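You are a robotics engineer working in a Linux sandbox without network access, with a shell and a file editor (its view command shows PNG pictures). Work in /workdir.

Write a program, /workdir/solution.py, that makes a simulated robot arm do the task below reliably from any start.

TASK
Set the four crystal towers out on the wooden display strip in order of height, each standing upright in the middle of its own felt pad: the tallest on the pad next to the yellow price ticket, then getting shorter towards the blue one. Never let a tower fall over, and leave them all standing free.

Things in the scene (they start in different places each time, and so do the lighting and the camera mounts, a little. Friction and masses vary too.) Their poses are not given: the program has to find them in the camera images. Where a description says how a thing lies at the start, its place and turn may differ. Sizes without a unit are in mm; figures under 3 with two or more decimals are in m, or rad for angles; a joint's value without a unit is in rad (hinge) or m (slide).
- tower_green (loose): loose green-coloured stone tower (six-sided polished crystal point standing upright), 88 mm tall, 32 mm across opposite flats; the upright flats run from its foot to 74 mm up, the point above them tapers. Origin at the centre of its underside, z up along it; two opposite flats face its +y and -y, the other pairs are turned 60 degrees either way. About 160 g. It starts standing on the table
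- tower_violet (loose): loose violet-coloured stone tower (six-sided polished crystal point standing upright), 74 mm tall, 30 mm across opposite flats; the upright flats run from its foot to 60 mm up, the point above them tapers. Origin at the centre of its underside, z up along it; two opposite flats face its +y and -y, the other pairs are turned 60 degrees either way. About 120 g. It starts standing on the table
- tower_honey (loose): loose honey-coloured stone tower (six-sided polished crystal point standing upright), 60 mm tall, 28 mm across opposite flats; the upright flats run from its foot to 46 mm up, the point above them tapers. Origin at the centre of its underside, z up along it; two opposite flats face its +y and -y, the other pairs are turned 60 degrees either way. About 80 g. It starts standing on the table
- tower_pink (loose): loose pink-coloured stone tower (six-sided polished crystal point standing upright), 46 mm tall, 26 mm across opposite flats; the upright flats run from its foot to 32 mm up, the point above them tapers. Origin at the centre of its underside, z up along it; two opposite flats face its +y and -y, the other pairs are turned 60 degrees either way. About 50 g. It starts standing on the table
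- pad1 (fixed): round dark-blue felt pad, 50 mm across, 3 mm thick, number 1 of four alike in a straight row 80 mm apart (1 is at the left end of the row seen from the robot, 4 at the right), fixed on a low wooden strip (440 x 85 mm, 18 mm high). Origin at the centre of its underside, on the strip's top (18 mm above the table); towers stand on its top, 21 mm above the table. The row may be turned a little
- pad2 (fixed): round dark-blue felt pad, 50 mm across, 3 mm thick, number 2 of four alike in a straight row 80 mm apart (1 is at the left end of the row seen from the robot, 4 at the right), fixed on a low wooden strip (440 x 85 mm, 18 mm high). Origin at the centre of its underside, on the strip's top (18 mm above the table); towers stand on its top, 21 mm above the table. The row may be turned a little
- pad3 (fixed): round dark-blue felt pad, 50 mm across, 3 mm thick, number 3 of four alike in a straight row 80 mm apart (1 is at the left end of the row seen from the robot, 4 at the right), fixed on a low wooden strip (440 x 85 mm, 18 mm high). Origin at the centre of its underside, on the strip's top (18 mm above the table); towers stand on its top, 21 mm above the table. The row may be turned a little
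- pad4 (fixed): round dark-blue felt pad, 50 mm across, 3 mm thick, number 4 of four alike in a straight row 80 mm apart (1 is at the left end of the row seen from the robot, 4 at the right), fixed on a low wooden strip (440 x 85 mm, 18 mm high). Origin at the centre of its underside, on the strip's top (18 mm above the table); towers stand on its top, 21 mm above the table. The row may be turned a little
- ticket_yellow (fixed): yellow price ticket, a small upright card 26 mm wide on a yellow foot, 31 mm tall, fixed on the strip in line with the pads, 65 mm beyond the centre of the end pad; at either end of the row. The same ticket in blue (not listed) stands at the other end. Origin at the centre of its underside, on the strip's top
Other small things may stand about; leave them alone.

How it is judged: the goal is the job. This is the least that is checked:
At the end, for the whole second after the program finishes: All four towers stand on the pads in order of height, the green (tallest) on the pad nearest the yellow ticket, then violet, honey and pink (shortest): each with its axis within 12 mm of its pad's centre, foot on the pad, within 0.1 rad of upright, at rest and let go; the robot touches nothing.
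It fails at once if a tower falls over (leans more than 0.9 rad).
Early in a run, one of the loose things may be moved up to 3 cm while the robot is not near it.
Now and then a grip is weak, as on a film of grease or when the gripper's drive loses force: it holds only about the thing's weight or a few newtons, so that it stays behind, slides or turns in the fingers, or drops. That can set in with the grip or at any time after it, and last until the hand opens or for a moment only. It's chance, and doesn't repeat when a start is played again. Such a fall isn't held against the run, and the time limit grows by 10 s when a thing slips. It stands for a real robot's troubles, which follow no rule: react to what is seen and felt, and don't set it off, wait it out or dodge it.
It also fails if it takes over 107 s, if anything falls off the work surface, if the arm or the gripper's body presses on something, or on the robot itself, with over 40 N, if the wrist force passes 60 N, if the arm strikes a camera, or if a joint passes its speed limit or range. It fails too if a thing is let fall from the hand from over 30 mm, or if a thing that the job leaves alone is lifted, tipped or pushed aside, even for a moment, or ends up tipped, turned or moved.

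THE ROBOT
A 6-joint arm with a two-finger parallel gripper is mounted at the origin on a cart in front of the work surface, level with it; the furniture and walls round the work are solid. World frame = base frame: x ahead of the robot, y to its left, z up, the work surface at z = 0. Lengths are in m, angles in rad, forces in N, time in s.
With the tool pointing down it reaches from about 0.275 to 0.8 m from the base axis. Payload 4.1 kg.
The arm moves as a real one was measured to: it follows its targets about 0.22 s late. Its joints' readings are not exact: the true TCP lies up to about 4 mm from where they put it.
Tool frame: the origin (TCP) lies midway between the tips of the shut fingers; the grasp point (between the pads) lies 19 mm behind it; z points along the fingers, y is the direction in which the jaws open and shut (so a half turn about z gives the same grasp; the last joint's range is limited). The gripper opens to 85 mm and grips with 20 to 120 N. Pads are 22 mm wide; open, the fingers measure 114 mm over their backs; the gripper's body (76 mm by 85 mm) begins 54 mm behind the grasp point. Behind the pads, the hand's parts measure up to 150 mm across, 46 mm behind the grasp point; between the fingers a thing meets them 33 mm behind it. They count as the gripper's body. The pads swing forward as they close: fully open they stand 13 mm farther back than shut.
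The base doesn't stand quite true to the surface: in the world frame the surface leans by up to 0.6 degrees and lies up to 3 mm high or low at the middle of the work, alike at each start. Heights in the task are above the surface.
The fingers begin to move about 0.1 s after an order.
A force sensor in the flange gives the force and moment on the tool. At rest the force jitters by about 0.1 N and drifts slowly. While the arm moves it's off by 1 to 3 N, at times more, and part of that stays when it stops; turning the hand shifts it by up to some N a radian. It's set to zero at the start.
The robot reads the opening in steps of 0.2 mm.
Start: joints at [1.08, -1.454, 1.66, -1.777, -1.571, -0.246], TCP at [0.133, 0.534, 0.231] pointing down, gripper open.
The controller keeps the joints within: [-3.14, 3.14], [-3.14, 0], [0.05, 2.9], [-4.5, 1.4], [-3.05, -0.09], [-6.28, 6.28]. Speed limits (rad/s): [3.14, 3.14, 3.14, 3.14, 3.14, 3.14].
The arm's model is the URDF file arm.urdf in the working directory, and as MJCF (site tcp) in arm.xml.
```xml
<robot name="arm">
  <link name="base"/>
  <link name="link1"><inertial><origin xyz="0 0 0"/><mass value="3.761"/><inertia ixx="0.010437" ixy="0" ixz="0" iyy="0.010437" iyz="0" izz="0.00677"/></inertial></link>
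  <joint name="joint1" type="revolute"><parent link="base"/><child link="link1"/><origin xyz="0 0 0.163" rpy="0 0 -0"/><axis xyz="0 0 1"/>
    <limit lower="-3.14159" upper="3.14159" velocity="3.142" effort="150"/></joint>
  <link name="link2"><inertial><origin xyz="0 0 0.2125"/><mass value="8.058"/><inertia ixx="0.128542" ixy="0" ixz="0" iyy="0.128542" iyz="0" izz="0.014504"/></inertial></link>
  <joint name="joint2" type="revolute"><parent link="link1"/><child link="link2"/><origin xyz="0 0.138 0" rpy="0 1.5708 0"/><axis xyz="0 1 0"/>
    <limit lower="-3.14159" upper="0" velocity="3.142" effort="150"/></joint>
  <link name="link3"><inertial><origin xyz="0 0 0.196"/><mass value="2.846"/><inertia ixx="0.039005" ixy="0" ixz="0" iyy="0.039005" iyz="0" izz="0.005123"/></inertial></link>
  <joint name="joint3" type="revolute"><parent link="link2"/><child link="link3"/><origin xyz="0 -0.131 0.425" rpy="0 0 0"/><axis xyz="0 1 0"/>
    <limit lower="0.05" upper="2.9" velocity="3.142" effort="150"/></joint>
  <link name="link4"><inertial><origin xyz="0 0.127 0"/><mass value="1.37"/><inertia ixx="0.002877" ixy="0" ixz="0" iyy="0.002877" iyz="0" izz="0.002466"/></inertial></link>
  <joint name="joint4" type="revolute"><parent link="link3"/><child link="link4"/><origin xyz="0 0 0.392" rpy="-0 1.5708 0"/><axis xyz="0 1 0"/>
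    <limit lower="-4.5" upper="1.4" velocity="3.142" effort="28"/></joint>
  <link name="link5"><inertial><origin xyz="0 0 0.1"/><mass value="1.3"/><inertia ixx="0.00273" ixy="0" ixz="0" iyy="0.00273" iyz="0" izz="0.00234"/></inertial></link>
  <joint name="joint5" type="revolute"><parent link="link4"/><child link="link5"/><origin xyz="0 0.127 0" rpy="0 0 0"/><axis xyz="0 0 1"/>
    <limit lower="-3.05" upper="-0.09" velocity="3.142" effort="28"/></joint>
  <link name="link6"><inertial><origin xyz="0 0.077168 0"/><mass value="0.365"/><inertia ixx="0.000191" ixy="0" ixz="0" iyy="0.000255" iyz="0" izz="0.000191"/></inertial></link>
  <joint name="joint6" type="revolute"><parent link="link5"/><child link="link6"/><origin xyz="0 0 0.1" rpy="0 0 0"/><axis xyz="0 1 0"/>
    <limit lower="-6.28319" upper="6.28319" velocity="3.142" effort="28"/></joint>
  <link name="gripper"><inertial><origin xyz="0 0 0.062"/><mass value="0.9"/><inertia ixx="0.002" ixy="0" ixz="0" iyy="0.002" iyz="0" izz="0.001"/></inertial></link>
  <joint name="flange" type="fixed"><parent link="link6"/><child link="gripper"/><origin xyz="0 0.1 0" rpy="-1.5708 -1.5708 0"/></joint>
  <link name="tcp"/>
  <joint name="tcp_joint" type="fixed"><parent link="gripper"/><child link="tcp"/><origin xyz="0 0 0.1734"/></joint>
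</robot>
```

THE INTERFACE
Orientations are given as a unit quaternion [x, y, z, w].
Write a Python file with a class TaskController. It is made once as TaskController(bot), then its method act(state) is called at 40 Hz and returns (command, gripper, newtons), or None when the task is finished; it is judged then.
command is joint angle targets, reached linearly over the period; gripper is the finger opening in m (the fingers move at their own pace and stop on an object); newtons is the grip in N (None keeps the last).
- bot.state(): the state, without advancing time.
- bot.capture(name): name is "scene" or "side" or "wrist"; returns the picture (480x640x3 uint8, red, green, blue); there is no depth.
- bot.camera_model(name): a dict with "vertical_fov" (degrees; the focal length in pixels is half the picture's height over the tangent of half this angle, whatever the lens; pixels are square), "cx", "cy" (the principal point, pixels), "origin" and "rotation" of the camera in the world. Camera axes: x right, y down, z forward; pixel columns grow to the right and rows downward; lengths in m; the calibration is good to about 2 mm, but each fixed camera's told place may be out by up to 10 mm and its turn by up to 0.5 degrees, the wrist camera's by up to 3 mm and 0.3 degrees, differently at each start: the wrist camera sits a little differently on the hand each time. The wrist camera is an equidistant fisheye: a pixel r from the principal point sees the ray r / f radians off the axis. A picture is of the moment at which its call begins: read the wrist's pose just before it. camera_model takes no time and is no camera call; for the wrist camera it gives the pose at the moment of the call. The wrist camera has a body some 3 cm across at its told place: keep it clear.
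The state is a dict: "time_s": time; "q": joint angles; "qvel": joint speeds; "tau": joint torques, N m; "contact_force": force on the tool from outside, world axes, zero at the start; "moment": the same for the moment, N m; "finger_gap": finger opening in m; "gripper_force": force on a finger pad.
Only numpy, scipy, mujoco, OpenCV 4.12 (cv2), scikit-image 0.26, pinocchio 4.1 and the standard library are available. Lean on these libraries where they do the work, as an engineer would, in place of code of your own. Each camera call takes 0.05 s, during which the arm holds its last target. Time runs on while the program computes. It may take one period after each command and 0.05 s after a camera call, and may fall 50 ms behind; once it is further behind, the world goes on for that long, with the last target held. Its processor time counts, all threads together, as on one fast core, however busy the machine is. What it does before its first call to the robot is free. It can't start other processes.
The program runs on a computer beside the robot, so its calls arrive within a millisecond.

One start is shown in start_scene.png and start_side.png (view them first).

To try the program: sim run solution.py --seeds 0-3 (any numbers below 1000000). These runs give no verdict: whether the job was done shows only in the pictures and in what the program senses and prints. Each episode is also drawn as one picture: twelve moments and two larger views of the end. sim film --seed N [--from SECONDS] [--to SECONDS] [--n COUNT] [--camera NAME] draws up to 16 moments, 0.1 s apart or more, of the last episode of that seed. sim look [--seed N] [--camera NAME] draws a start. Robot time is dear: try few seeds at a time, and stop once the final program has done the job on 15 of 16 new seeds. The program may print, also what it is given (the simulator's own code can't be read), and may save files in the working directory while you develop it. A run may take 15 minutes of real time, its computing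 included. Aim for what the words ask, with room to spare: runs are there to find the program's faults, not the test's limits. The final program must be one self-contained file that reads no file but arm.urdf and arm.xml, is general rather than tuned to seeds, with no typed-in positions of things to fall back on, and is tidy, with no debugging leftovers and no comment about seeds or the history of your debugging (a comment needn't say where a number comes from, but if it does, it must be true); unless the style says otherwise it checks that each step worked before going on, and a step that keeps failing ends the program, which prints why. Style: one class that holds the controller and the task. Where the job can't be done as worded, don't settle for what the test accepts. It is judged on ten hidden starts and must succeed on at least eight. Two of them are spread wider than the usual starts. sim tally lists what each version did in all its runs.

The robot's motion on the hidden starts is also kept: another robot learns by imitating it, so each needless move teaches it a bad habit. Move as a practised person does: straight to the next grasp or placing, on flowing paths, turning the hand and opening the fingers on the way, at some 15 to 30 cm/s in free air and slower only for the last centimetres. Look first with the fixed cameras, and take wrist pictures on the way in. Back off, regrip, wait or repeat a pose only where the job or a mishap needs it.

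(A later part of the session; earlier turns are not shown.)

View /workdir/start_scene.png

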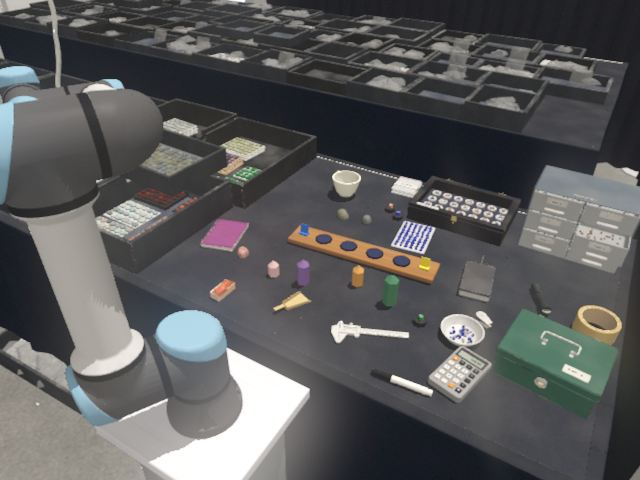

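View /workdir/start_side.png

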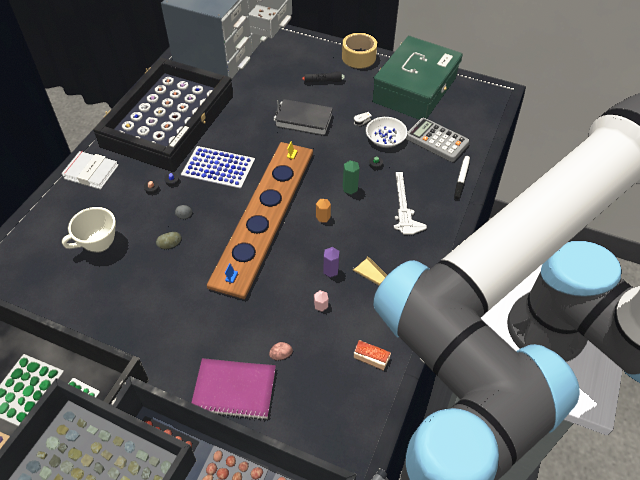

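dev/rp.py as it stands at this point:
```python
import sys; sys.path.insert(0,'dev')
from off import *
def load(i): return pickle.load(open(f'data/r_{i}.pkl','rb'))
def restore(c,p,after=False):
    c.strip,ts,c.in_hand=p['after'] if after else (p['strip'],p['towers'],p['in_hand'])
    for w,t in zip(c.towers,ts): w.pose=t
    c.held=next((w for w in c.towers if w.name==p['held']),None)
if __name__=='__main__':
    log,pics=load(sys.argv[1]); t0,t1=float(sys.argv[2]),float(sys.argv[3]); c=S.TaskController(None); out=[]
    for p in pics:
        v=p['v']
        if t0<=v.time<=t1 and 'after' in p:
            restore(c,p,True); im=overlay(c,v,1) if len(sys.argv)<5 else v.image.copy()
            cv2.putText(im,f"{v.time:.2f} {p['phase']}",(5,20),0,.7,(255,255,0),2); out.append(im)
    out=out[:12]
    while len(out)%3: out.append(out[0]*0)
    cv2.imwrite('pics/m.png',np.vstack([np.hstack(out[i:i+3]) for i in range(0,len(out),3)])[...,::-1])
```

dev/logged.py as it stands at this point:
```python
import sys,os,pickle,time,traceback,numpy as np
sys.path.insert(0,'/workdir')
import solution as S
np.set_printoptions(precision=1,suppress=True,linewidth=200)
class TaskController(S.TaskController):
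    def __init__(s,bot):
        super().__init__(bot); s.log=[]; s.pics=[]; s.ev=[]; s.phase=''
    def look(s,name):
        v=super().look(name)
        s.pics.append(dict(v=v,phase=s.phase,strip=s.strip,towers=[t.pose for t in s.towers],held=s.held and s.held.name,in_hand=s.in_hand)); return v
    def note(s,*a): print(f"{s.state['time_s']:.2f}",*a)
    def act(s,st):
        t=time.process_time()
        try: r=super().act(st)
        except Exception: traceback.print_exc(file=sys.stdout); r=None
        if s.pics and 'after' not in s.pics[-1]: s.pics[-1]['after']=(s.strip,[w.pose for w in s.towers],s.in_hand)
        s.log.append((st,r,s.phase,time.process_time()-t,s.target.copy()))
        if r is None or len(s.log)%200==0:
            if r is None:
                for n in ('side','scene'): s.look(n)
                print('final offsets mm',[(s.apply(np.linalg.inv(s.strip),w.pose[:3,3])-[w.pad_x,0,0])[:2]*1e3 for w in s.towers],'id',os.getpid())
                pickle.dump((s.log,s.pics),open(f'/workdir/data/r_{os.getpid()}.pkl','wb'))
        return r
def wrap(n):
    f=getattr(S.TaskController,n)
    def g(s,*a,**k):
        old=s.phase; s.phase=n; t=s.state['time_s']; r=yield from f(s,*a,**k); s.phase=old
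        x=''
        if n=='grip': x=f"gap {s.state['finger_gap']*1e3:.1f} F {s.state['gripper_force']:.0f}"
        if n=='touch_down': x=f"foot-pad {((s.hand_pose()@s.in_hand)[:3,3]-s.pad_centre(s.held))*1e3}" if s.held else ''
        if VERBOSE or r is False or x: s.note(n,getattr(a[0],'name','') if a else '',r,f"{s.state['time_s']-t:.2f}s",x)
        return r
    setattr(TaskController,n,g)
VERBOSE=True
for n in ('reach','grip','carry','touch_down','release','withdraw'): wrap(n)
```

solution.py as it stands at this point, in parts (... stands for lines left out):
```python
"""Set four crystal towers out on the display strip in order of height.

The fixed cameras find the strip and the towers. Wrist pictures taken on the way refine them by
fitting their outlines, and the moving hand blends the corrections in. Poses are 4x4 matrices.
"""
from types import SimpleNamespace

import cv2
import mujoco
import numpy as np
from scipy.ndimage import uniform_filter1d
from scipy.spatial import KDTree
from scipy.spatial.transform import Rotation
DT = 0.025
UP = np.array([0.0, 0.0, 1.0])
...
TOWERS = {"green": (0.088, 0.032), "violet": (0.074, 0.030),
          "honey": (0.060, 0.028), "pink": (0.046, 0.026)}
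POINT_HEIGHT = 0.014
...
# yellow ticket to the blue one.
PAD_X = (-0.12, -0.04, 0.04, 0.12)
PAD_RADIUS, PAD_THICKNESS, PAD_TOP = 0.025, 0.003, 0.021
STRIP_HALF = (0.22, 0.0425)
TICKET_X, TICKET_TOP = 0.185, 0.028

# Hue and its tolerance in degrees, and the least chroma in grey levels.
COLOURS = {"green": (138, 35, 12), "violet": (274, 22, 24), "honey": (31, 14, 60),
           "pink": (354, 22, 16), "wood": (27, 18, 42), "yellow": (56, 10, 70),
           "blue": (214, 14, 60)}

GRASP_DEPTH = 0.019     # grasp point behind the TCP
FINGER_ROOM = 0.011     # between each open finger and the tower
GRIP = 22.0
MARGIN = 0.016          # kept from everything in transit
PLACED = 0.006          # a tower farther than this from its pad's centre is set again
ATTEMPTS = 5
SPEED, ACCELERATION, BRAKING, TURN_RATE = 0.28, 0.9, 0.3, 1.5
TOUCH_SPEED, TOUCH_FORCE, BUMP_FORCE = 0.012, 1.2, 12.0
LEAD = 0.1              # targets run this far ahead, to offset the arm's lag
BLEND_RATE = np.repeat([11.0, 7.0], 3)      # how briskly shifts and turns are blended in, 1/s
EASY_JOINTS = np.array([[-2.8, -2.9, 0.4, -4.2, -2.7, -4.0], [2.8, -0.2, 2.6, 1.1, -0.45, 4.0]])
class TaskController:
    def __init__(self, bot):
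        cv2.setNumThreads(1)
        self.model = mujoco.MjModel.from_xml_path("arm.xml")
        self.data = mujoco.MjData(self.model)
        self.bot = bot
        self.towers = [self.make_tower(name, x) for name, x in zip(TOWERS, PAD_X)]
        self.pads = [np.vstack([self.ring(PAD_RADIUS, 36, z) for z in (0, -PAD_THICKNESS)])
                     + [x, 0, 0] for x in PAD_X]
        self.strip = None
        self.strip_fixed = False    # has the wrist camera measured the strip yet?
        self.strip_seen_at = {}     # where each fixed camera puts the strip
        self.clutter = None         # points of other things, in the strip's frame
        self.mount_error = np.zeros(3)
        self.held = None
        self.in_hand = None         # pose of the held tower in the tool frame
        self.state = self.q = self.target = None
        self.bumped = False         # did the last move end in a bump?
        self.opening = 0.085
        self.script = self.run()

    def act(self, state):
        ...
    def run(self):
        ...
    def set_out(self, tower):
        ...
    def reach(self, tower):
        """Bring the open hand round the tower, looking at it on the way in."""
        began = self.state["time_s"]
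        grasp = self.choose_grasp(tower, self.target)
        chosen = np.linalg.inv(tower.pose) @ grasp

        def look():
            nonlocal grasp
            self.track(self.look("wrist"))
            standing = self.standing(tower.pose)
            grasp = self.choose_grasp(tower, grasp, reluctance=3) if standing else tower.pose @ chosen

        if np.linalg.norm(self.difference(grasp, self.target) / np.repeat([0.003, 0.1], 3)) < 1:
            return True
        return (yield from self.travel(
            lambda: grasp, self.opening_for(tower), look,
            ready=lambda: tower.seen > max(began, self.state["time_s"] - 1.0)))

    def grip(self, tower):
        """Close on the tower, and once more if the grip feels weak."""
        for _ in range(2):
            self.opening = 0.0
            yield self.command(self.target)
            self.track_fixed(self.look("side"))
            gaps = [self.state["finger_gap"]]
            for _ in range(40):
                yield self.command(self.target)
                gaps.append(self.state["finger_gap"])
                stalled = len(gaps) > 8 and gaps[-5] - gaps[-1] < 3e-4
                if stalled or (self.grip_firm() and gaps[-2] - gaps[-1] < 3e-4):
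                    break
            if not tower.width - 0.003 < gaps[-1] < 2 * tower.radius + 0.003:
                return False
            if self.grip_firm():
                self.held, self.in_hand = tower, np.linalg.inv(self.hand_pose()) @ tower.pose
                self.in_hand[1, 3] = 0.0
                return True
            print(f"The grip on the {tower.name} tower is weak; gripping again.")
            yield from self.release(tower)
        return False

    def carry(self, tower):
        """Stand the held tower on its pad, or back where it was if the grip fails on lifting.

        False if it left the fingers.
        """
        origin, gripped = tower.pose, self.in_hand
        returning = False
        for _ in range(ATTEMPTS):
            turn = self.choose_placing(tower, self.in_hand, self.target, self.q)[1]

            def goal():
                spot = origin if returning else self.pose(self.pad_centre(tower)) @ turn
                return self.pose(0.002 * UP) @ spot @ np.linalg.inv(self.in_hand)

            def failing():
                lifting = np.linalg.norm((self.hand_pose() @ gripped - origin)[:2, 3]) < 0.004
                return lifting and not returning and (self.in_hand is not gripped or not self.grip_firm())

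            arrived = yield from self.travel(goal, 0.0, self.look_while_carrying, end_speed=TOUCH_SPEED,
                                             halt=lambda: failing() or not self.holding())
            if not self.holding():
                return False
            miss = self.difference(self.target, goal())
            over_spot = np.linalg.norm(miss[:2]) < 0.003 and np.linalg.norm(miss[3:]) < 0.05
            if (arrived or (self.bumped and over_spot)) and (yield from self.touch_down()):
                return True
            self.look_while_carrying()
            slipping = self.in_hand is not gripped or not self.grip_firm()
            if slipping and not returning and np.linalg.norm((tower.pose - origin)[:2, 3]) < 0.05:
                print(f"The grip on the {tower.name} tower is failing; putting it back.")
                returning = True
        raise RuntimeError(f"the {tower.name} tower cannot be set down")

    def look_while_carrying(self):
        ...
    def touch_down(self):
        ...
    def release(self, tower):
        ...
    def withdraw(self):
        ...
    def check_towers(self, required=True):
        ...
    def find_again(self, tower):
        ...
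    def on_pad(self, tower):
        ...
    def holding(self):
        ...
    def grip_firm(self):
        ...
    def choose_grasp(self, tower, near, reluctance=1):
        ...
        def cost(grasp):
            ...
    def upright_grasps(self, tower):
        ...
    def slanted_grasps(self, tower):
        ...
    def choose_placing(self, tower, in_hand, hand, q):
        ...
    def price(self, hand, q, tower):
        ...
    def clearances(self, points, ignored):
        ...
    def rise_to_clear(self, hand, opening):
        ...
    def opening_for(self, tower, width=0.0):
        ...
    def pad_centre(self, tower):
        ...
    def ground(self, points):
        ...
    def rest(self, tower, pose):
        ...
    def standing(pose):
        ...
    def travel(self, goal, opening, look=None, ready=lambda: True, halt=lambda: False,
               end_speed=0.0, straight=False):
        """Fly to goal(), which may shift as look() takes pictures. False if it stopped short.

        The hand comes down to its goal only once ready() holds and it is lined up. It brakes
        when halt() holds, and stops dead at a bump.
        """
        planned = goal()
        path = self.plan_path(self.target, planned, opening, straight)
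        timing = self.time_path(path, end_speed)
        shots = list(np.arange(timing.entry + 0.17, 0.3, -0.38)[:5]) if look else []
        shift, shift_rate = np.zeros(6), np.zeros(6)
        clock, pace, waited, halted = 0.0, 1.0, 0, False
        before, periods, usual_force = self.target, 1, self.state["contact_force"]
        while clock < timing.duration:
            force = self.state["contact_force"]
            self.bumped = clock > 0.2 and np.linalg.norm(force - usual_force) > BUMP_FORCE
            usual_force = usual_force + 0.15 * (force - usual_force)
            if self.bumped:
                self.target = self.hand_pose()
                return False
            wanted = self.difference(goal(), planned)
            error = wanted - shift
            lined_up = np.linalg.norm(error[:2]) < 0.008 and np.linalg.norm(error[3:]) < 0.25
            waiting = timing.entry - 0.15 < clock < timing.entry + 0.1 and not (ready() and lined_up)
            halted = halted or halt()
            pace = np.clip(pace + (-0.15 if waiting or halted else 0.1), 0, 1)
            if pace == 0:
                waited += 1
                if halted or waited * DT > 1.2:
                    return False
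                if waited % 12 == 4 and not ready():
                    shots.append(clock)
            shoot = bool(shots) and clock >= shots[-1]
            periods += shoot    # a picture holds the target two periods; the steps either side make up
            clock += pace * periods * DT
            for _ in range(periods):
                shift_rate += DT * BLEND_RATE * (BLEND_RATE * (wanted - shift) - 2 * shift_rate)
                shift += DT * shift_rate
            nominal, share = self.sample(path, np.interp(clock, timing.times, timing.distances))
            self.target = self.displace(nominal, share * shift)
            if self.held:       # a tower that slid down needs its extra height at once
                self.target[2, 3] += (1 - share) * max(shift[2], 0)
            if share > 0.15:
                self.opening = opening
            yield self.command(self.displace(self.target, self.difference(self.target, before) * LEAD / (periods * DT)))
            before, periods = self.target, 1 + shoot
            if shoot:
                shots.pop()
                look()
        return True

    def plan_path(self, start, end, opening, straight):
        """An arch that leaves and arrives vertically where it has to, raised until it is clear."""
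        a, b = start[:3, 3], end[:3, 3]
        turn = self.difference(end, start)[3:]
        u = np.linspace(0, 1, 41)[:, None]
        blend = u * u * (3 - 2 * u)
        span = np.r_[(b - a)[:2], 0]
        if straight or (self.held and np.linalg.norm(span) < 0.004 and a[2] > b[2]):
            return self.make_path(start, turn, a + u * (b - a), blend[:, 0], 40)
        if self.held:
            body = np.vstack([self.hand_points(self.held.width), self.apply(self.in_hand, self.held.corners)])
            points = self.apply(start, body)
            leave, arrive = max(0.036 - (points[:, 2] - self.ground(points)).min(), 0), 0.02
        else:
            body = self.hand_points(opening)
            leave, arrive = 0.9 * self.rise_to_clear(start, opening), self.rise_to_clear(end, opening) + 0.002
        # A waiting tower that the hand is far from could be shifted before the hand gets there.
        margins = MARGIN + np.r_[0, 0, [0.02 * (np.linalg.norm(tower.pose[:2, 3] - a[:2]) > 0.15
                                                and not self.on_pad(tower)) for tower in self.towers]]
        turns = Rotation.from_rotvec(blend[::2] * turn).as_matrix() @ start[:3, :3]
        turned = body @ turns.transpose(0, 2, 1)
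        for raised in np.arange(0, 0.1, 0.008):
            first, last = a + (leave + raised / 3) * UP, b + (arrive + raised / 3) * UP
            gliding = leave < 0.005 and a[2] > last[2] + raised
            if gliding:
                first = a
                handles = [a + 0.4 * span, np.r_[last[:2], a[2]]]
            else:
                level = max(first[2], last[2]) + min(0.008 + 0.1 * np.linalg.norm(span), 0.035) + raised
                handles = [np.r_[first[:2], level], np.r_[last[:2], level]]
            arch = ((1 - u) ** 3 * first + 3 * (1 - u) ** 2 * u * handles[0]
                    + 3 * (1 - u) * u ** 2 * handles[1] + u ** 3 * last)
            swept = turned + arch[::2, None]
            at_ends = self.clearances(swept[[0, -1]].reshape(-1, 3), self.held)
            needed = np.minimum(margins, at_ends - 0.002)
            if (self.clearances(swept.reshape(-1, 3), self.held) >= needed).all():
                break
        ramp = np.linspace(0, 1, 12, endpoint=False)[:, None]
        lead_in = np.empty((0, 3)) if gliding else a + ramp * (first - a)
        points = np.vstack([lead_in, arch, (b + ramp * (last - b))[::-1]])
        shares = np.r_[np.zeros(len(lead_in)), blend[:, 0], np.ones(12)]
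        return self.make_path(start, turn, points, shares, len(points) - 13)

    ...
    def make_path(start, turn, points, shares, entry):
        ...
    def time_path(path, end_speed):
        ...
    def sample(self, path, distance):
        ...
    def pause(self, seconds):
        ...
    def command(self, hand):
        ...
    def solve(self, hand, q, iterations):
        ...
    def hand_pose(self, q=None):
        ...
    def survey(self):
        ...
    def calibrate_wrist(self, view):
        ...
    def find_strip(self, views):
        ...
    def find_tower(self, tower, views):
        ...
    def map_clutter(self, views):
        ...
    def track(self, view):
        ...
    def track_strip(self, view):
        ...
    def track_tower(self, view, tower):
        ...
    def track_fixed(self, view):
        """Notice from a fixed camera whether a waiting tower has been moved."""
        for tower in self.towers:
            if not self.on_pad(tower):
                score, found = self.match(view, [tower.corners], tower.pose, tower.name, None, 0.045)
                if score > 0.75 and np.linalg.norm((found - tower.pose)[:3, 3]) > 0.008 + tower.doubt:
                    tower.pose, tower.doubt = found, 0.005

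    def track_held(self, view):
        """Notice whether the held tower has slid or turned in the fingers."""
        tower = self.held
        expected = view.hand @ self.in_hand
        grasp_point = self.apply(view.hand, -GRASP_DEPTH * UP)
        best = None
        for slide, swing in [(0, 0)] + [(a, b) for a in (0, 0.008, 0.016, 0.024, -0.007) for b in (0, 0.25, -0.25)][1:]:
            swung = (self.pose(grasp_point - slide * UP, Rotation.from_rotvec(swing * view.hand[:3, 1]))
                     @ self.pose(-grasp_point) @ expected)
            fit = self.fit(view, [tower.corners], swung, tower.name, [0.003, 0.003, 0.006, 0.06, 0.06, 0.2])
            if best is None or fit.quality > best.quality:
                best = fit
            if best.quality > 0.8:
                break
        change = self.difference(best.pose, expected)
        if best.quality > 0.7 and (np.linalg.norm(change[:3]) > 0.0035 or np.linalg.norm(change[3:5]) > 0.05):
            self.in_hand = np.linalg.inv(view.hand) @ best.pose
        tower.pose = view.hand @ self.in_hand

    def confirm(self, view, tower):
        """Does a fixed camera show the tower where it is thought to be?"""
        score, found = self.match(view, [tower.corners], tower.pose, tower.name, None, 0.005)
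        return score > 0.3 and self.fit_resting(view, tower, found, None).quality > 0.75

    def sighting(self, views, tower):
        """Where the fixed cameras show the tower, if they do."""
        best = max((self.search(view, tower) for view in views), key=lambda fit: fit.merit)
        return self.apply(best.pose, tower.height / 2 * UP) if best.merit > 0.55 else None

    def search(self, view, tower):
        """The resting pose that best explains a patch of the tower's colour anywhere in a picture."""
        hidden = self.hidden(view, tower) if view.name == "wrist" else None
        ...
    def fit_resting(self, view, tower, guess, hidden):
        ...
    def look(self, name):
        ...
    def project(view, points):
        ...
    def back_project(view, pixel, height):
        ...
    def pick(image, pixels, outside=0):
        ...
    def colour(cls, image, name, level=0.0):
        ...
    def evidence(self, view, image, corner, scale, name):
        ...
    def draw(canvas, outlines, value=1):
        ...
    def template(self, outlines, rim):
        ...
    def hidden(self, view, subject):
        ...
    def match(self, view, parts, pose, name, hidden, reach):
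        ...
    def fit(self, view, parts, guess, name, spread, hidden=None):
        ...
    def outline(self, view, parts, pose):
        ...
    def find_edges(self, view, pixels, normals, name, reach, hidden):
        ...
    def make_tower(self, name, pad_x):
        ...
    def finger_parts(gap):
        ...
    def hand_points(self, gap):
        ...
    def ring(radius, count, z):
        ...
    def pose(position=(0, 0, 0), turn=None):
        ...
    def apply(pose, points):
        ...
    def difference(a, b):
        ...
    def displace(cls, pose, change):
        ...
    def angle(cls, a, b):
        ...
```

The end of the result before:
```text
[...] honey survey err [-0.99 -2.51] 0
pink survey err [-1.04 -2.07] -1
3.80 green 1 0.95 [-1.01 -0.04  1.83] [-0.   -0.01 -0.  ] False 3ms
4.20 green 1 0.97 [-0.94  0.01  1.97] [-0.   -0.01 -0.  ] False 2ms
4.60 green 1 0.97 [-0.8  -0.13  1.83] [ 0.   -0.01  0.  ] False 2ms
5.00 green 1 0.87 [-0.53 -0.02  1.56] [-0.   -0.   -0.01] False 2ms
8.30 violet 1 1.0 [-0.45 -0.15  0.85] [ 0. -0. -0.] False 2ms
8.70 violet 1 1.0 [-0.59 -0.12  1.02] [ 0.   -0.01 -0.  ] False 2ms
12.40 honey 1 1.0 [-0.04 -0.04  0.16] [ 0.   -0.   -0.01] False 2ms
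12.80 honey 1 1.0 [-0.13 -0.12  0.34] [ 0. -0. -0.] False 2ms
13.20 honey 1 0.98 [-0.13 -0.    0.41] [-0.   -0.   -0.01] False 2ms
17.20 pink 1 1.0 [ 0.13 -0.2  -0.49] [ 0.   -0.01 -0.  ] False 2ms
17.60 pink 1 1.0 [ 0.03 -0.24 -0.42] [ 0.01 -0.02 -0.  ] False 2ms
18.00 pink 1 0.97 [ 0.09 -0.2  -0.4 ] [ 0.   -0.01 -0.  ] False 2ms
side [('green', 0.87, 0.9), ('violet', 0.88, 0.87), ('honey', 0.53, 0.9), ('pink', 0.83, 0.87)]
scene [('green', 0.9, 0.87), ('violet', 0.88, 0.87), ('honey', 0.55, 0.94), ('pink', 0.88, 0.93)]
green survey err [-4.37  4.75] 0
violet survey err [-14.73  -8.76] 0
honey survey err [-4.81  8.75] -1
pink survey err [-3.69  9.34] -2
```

```bash
cd /workdir; cat > dev/z.py <<'E'
import sys; sys.path.insert(0,'dev')
from rp import *
np.set_printoptions(precision=1,suppress=True,linewidth=200)
for i in sys.argv[1:]:
    log,pics=load(i); c=S.TaskController(None)
    for a,b in zip(log,log[1:]):
        if a[2]!=b[2] and b[2] in('grip','release'): print(b[2],b[0]['time_s'],c.hand_pose(b[0]['q'])[:3,3]*1e3,b[4][:3,3]*1e3, round(b[0]['q'][5],2))
    for p in pics[3:14]: print(round(p['v'].time,2),p['phase'],p['strip'][:3,3]*1e3,p['strip'][2,:2]*1e3,p['towers'][0][:3,3]*1e3,round(yaw(p['v'].hand)))
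E
python3 dev/z.py 1445 1446; python3 dev/rp.py 1445 1.5 6.3
```

View /workdir/pics/m.png

```text
grip 3.0 [408.2 152.   52.1] [408.1 152.   51. ] -0.75
release 5.275 [593.  184.6  72.2] [593.  184.6  72.2] -0.71
grip 7.475 [443.5  -9.9  38. ] [443.5  -9.8  37. ] -0.58
release 9.75 [607.6 105.5  58. ] [607.6 105.5  58. ] -1.09
grip 11.55 [509.6 147.   22.9] [509.6 147.1  21.8] -0.28
release 13.925 [622.1  26.5  43.6] [622.1  26.5  43.6] -1.27
grip 15.875 [ 516.1 -109.2   13.6] [ 516.1 -109.1   12.5] -1.01
release 17.95 [636.2 -52.4  33.7] [636.2 -52.4  33.7] -1.1
0.97 reach [612.8  63.9  21. ] [0. 0.] [407.1 150.3   0. ] 74
1.38 reach [612.8  63.9  21. ] [0. 0.] [407.1 150.3   0. ] 68
1.77 reach [618.6  67.   25.4] [ 3.7 -0. ] [412.9 153.4   4.4] 59
2.17 reach [617.2  66.7  26. ] [ 5.4 -0. ] [409.1 152.    4.3] 51
2.58 reach [615.7  66.5  26.2] [ 6.5 -0. ] [408.3 151.6   4.4] 46
3.02 grip [615.   66.7  25.8] [ 6.8 -0. ] [408.1 152.    4. ] 46
3.9 carry [615.   66.7  25.8] [ 6.8 -0. ] [408.1 152.    4. ] 45
4.3 carry [615.1  66.6  25.8] [ 7.3 -0. ] [425.3 154.9  63.9] 45
4.7 carry [615.3  66.6  25.6] [7.8 0. ] [525.9 172.4  89.8] 45
5.85 reach [614.9  66.5  25.1] [8. 0.] [592.9 184.5  25.1] 45
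6.25 reach [614.8  66.2  24.8] [8. 0.] [592.6 184.5  23.9] 38
grip 3.15 [445.4 112.4  52.6] [445.3 112.5  51.4] -1.46
release 5.525 [661.3 156.4  72.7] [661.4 156.4  72.7] -1.38
grip 7.275 [566.3 166.4  37.1] [566.4 166.5  35.9] -1.58
release 9.325 [646.3  77.5  57.7] [646.4  77.5  57.7] -1.47
grip 11.55 [ 504.4 -137.7   23.7] [ 504.3 -137.6   22.4] -1.54
release 13.9 [631.   -1.2  43.3] [631.   -1.2  43.3] -1.23
grip 16.225 [ 441.8 -216.5   13.9] [ 441.8 -216.4   12.8] -1.83
release 19.425 [615.8 -80.2  24.6] [615.7 -80.2  24.6] -1.45
1.12 reach [631.8  44.3  21. ] [0. 0.] [440.9 117.2   0. ] 76
1.52 reach [631.8  44.3  21. ] [0. 0.] [440.9 117.2   0. ] 77
1.93 reach [641.5  39.4  25.5] [1.3 0. ] [450.5 112.3   4.5] 79
2.33 reach [640.6  38.9  25.8] [2.3 0. ] [450.5 112.3   4.5] 80
2.73 reach [639.5  38.3  25.8] [3.1 0. ] [445.5 112.2   4.7] 80
3.17 grip [639.1  38.5  25.6] [4.2 0. ] [445.2 112.5   4.4] 81
3.8 carry [639.1  38.5  25.6] [4.2 0. ] [445.2 112.5   4.4] 81
4.2 carry [639.2  38.7  25.7] [4.6 0. ] [445.1 112.4  21.4] 81
4.6 carry [639.1  38.3  25.6] [ 4.3 -0. ] [492.1 121.5  90.1] 81
5.0 carry [639.4  38.4  25.1] [ 4.4 -0. ] [599.2 143.3 100.8] 81
6.05 reach [639.4  38.5  24.9] [ 4.8 -0.1] [661.3 156.4  25.6] 81
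```

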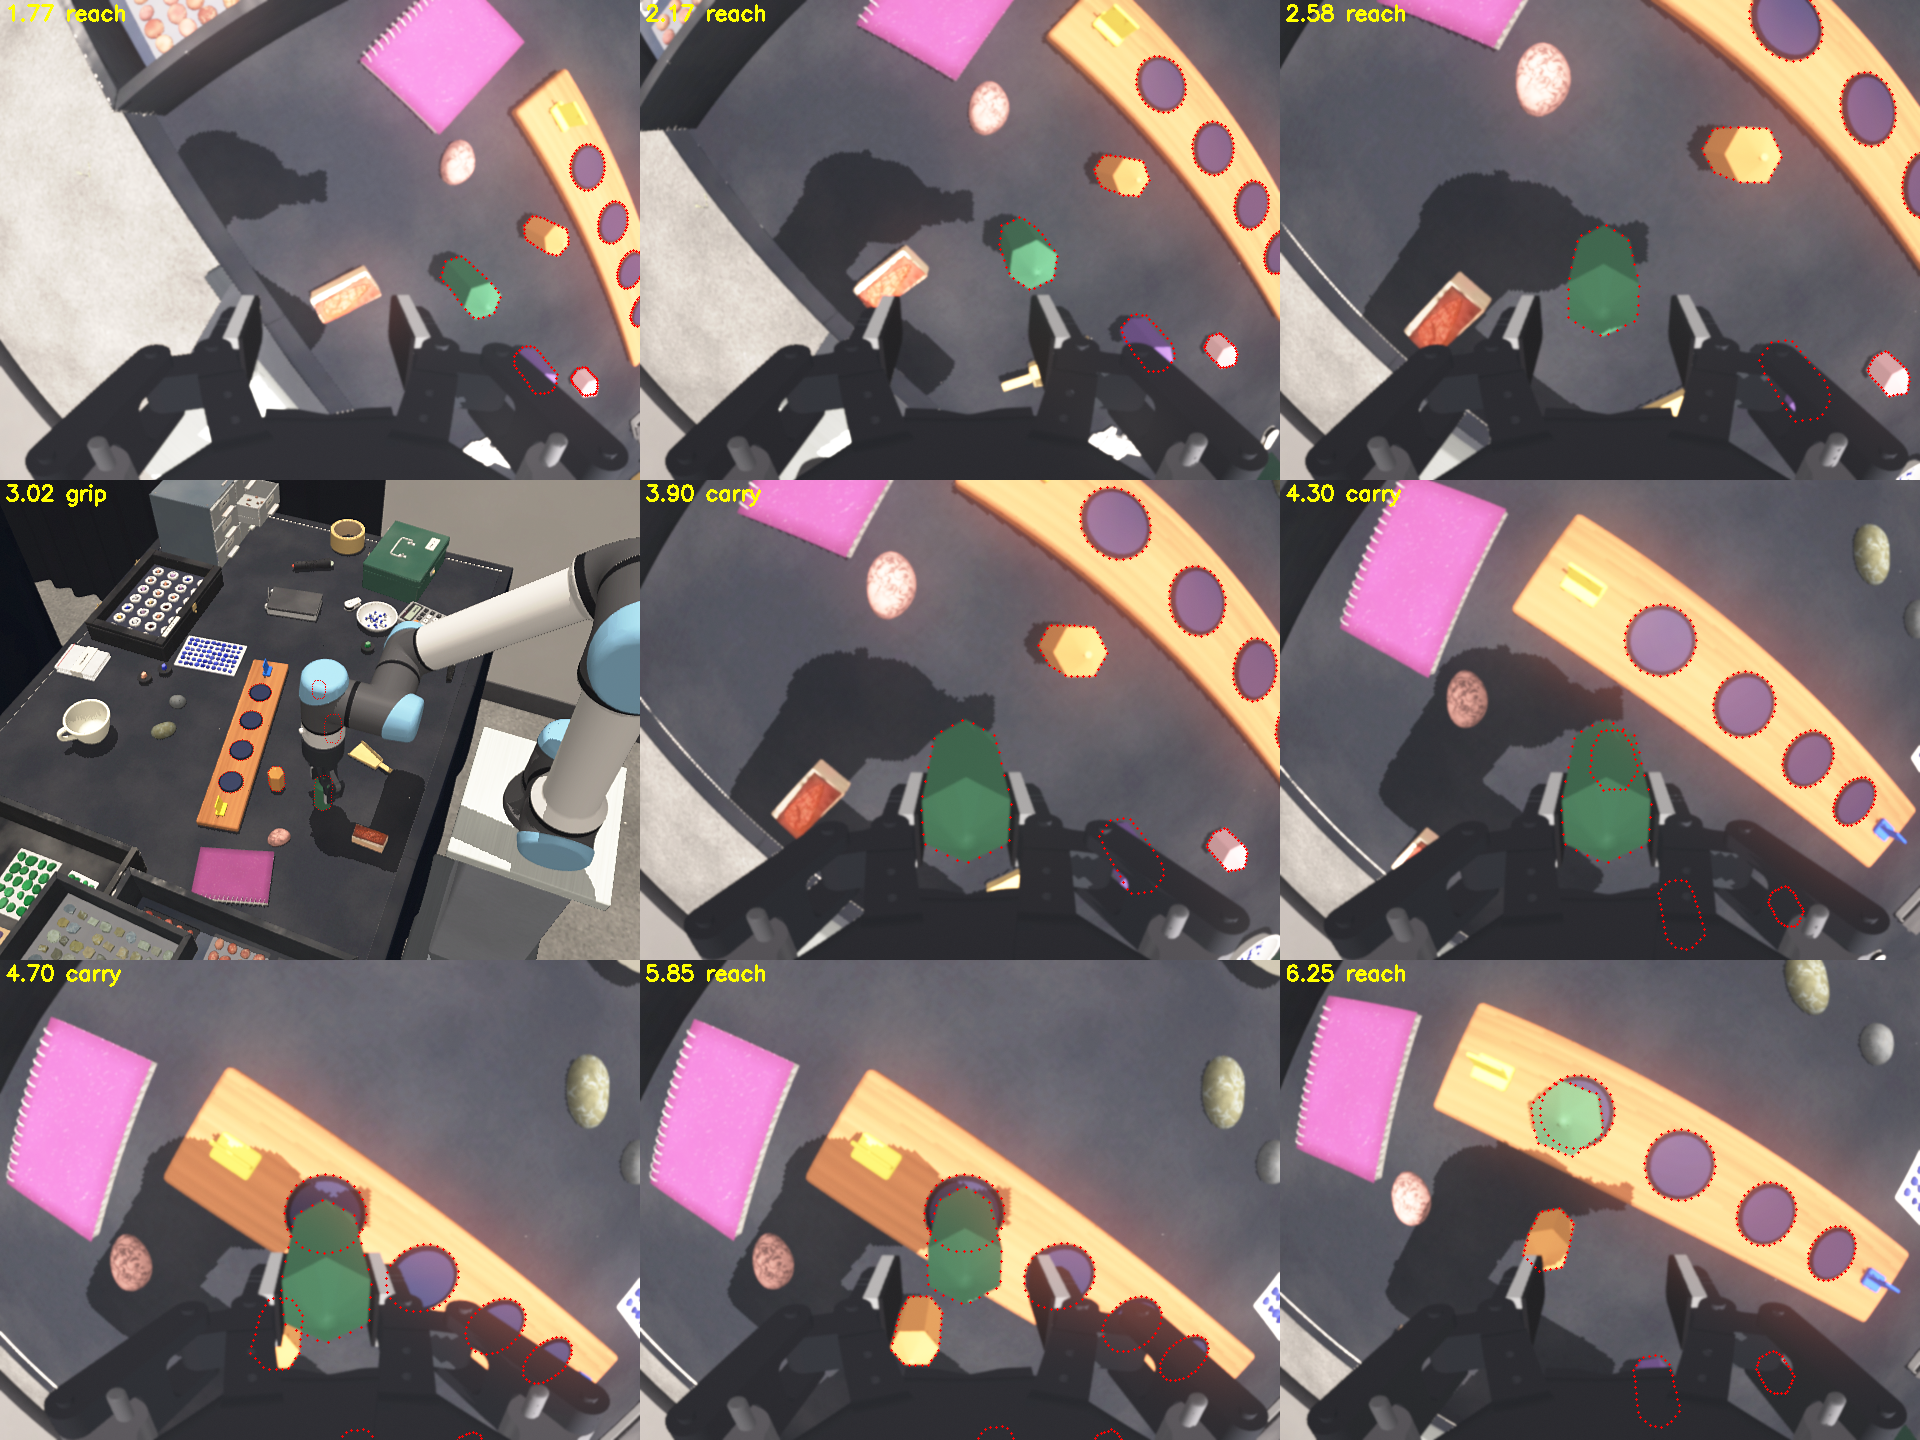

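```bash
cd /workdir; cat > dev/ed.py <<'E'
s=open('/workdir/solution.py').read()
def rep(a,b,n=1):
    global s
    assert s.count(a)==n,(a,s.count(a)); s=s.replace(a,b)
def between(a,b,new):
    global s
    i=s.index(a); j=s.index(b,i); s=s[:i]+new+s[j:]
def save(): open('/workdir/solution.py','w').write(s)
E
python3 - <<'E'
import sys; sys.path.insert(0,'dev')
from ed import *
rep('"green": (138, 35, 12)','"green": (128, 46, 12)')
rep('''        self.in_hand = None         # pose of the held tower in the tool frame
''','''        self.in_hand = None         # pose of the held tower in the tool frame
        self.seen_in_hand = None    # the same as the wrist camera measures it
        self.slipped = False        # has it been seen to move in the fingers?
''')
rep('''                self.in_hand[1, 3] = 0.0
''','''                self.in_hand[1, 3] = 0.0
                self.seen_in_hand, self.slipped = None, False
''')
rep('''        began = self.state["time_s"]
''','')
rep('''ready=lambda: tower.seen > max(began, self.state["time_s"] - 1.0)))''','''ready=lambda: tower.seen > self.state["time_s"] - 1.0))''')
rep('''(self.in_hand is not gripped or not self.grip_firm())''','''(self.slipped or not self.grip_firm())''')
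rep('''self.in_hand is not gripped or not self.grip_firm()''','''self.slipped or not self.grip_firm()''')
rep('''        shots = list(np.arange(timing.entry + 0.17, 0.3, -0.38)[:5]) if look else []
''','''        last_shot = timing.entry + 0.17
        shots = list(np.linspace(last_shot, 0, int(last_shot / 0.36) + 1)) if look else []
        if not self.held:
            shots = shots[:-1][:5]
''')
rep('''        if straight or (self.held and np.linalg.norm(span) < 0.004 and a[2] > b[2]):''',
'''        if straight or (np.linalg.norm(span) < 0.004 and np.linalg.norm(turn) < 0.15 and a[2] > b[2]):''')
between('    def track_held','    def confirm','''    def track_held(self, view):
        """Notice whether the held tower has slid or turned in the fingers since the last picture."""
        tower, first = self.held, self.seen_in_hand is None
        expected = view.hand @ (self.in_hand if first else self.seen_in_hand)
        grasp_point = self.apply(view.hand, -GRASP_DEPTH * UP)
        best = None
        for swing, slide in product((0, 0.25, -0.25), (0, 0.008, 0.016, 0.024, -0.008)):
            slip = self.pose(grasp_point - slide * UP, Rotation.from_rotvec(swing * view.hand[:3, 1]))
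            fit = self.fit(view, [tower.corners], slip @ self.pose(-grasp_point) @ expected, tower.name,
                           [0.003, 0.003, 0.006, 0.06, 0.06, 0.2])
            if best is None or fit.quality > best.quality + 0.05:
                best = fit
            if best.quality > 0.8:
                break
        if best.quality > 0.7:
            change = self.difference(best.pose, expected)
            moved = (np.linalg.norm(change[:3]) > (0.006 if first else 0.003)
                     or np.linalg.norm(change[3:5]) > 0.05)
            if moved:
                self.in_hand = np.linalg.inv(view.hand) @ best.pose @ np.linalg.inv(expected) @ view.hand @ self.in_hand
                self.slipped = self.slipped or not first
            if moved or first:
                self.seen_in_hand = np.linalg.inv(view.hand) @ best.pose
            tower.seen = view.time
        tower.pose = view.hand @ self.in_hand

''')
rep('from types import','from itertools import product\nfrom types import')
save()
E
python3 - <<'E'
s=open('/workdir/dev/logged.py').read()
s=s.replace("VERBOSE=True","VERBOSE=False").replace("if VERBOSE or r is False or x: s.note","if x: s.ev.append(x)\n        if VERBOSE or r is False or n=='find_again': s.note")
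s=s.replace("'withdraw'):","'withdraw','find_again'):").replace('''f"gap {s.state['finger_gap']*1e3:.1f} F {s.state['gripper_force']:.0f}"''','''f"{s.state['finger_gap']*1e3:.1f}/{s.state['gripper_force']:.0f}N"''')
s=s.replace('''f"foot-pad {((s.hand_pose()@s.in_hand)[:3,3]-s.pad_centre(s.held))*1e3}"''','''f"dz{((s.hand_pose()@s.in_hand)[2,3]-s.pad_centre(s.held)[2])*1e3:.1f}/{s.state['gripper_force']:.0f}N{'/SLIP' if s.slipped else ''} |"''')
s=s.replace("print('final offsets mm',[(s.apply(np.linalg.inv(s.strip),w.pose[:3,3])-[w.pad_x,0,0])[:2]*1e3 for w in s.towers],'id',os.getpid())","print(*s.ev); print('final offsets mm',np.array([np.linalg.norm((w.pose[:3,3]-s.pad_centre(w))[:2])*1e3 for w in s.towers]),'id',os.getpid())")
open('/workdir/dev/logged.py','w').write(s)
E
sim run dev/logged.py --seeds 2-7
```

```text
seed 2: ran (20.71 s, 0.18 s of it while the program computed)
  peaks (forces smoothed over 0.04 s; joint_speed as a share of its limit): {'wrist_N': 10.6, 'joint_speed': 0.53}
  printed:
    All four towers stand on their pads.
    31.5/26N dz0.9/27N | 29.6/23N dz0.9/24N | 27.5/25N dz1.1/25N | 25.6/24N dz1.0/25N |
    final offsets mm [0.6 1.4 1.2 0.9] id 1612
seed 3: ran (22.4 s, 0.23 s of it while the program computed)
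  peaks (forces smoothed over 0.04 s; joint_speed as a share of its limit): {'wrist_N': 12.45, 'joint_speed': 0.25}
  printed:
    All four towers stand on their pads.
    31.5/24N dz1.2/24N | 29.6/25N dz-0.1/26N | 27.5/25N dz0.6/25N | 25.3/24N dz2.5/30N/SLIP |
    final offsets mm [1.4 1.4 1.1 0.9] id 1613
seed 4: ran (21.7 s, 0.17 s of it while the program computed)
  peaks (forces smoothed over 0.04 s; joint_speed as a share of its limit): {'wrist_N': 13.83, 'joint_speed': 0.32}
  printed:
    All four towers stand on their pads.
    31.7/23N dz0.7/24N | 29.6/24N dz1.7/25N | 27.7/24N dz0.9/25N | 25.6/24N dz1.5/25N |
    final offsets mm [1.9 1.4 1.1 0.7] id 1615
seed 5: ran (20.92 s, 0.17 s of it while the program computed)
  peaks (forces smoothed over 0.04 s; joint_speed as a share of its limit): {'wrist_N': 9.71, 'joint_speed': 0.26}
  printed:
    All four towers stand on their pads.
    31.5/26N dz-0.5/26N | 29.6/25N dz1.0/26N | 27.5/25N dz1.5/25N | 25.6/24N dz1.2/25N |
    final offsets mm [2.  2.  1.7 1. ] id 1614
seed 6: ran (20.86 s, 0.18 s of it while the program computed)
  peaks (forces smoothed over 0.04 s; joint_speed as a share of its limit): {'wrist_N': 9.88, 'joint_speed': 0.49}
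  printed:
    All four towers stand on their pads.
    31.5/24N dz1.1/25N | 29.6/25N dz0.5/26N | 27.5/25N dz0.5/25N | 25.3/25N dz0.4/26N |
    final offsets mm [0.8 0.5 0.6 0.6] id 1647
seed 7: ran (23.16 s, 0.16 s of it while the program computed)
  peaks (forces smoothed over 0.04 s; joint_speed as a share of its limit): {'wrist_N': 10.72, 'joint_speed': 0.24}
  printed:
    All four towers stand on their pads.
    31.5/25N dz1.7/25N | 29.6/25N dz0.1/25N | 27.5/25N dz0.4/25N | 25.6/24N dz0.4/25N |
    final offsets mm [1.2 0.4 0.5 0.7] id 1655
seed 2 drawn, picture: /workdir/pics/film_26_2.png
seed 3 drawn, picture: /workdir/pics/film_26_3.png
seed 4 drawn, picture: /workdir/pics/film_26_4.png
seed 5 drawn, picture: /workdir/pics/film_26_5.png
seed 6 drawn, picture: /workdir/pics/film_26_6.png
seed 7 drawn, picture: /workdir/pics/film_26_7.png
6 run
```

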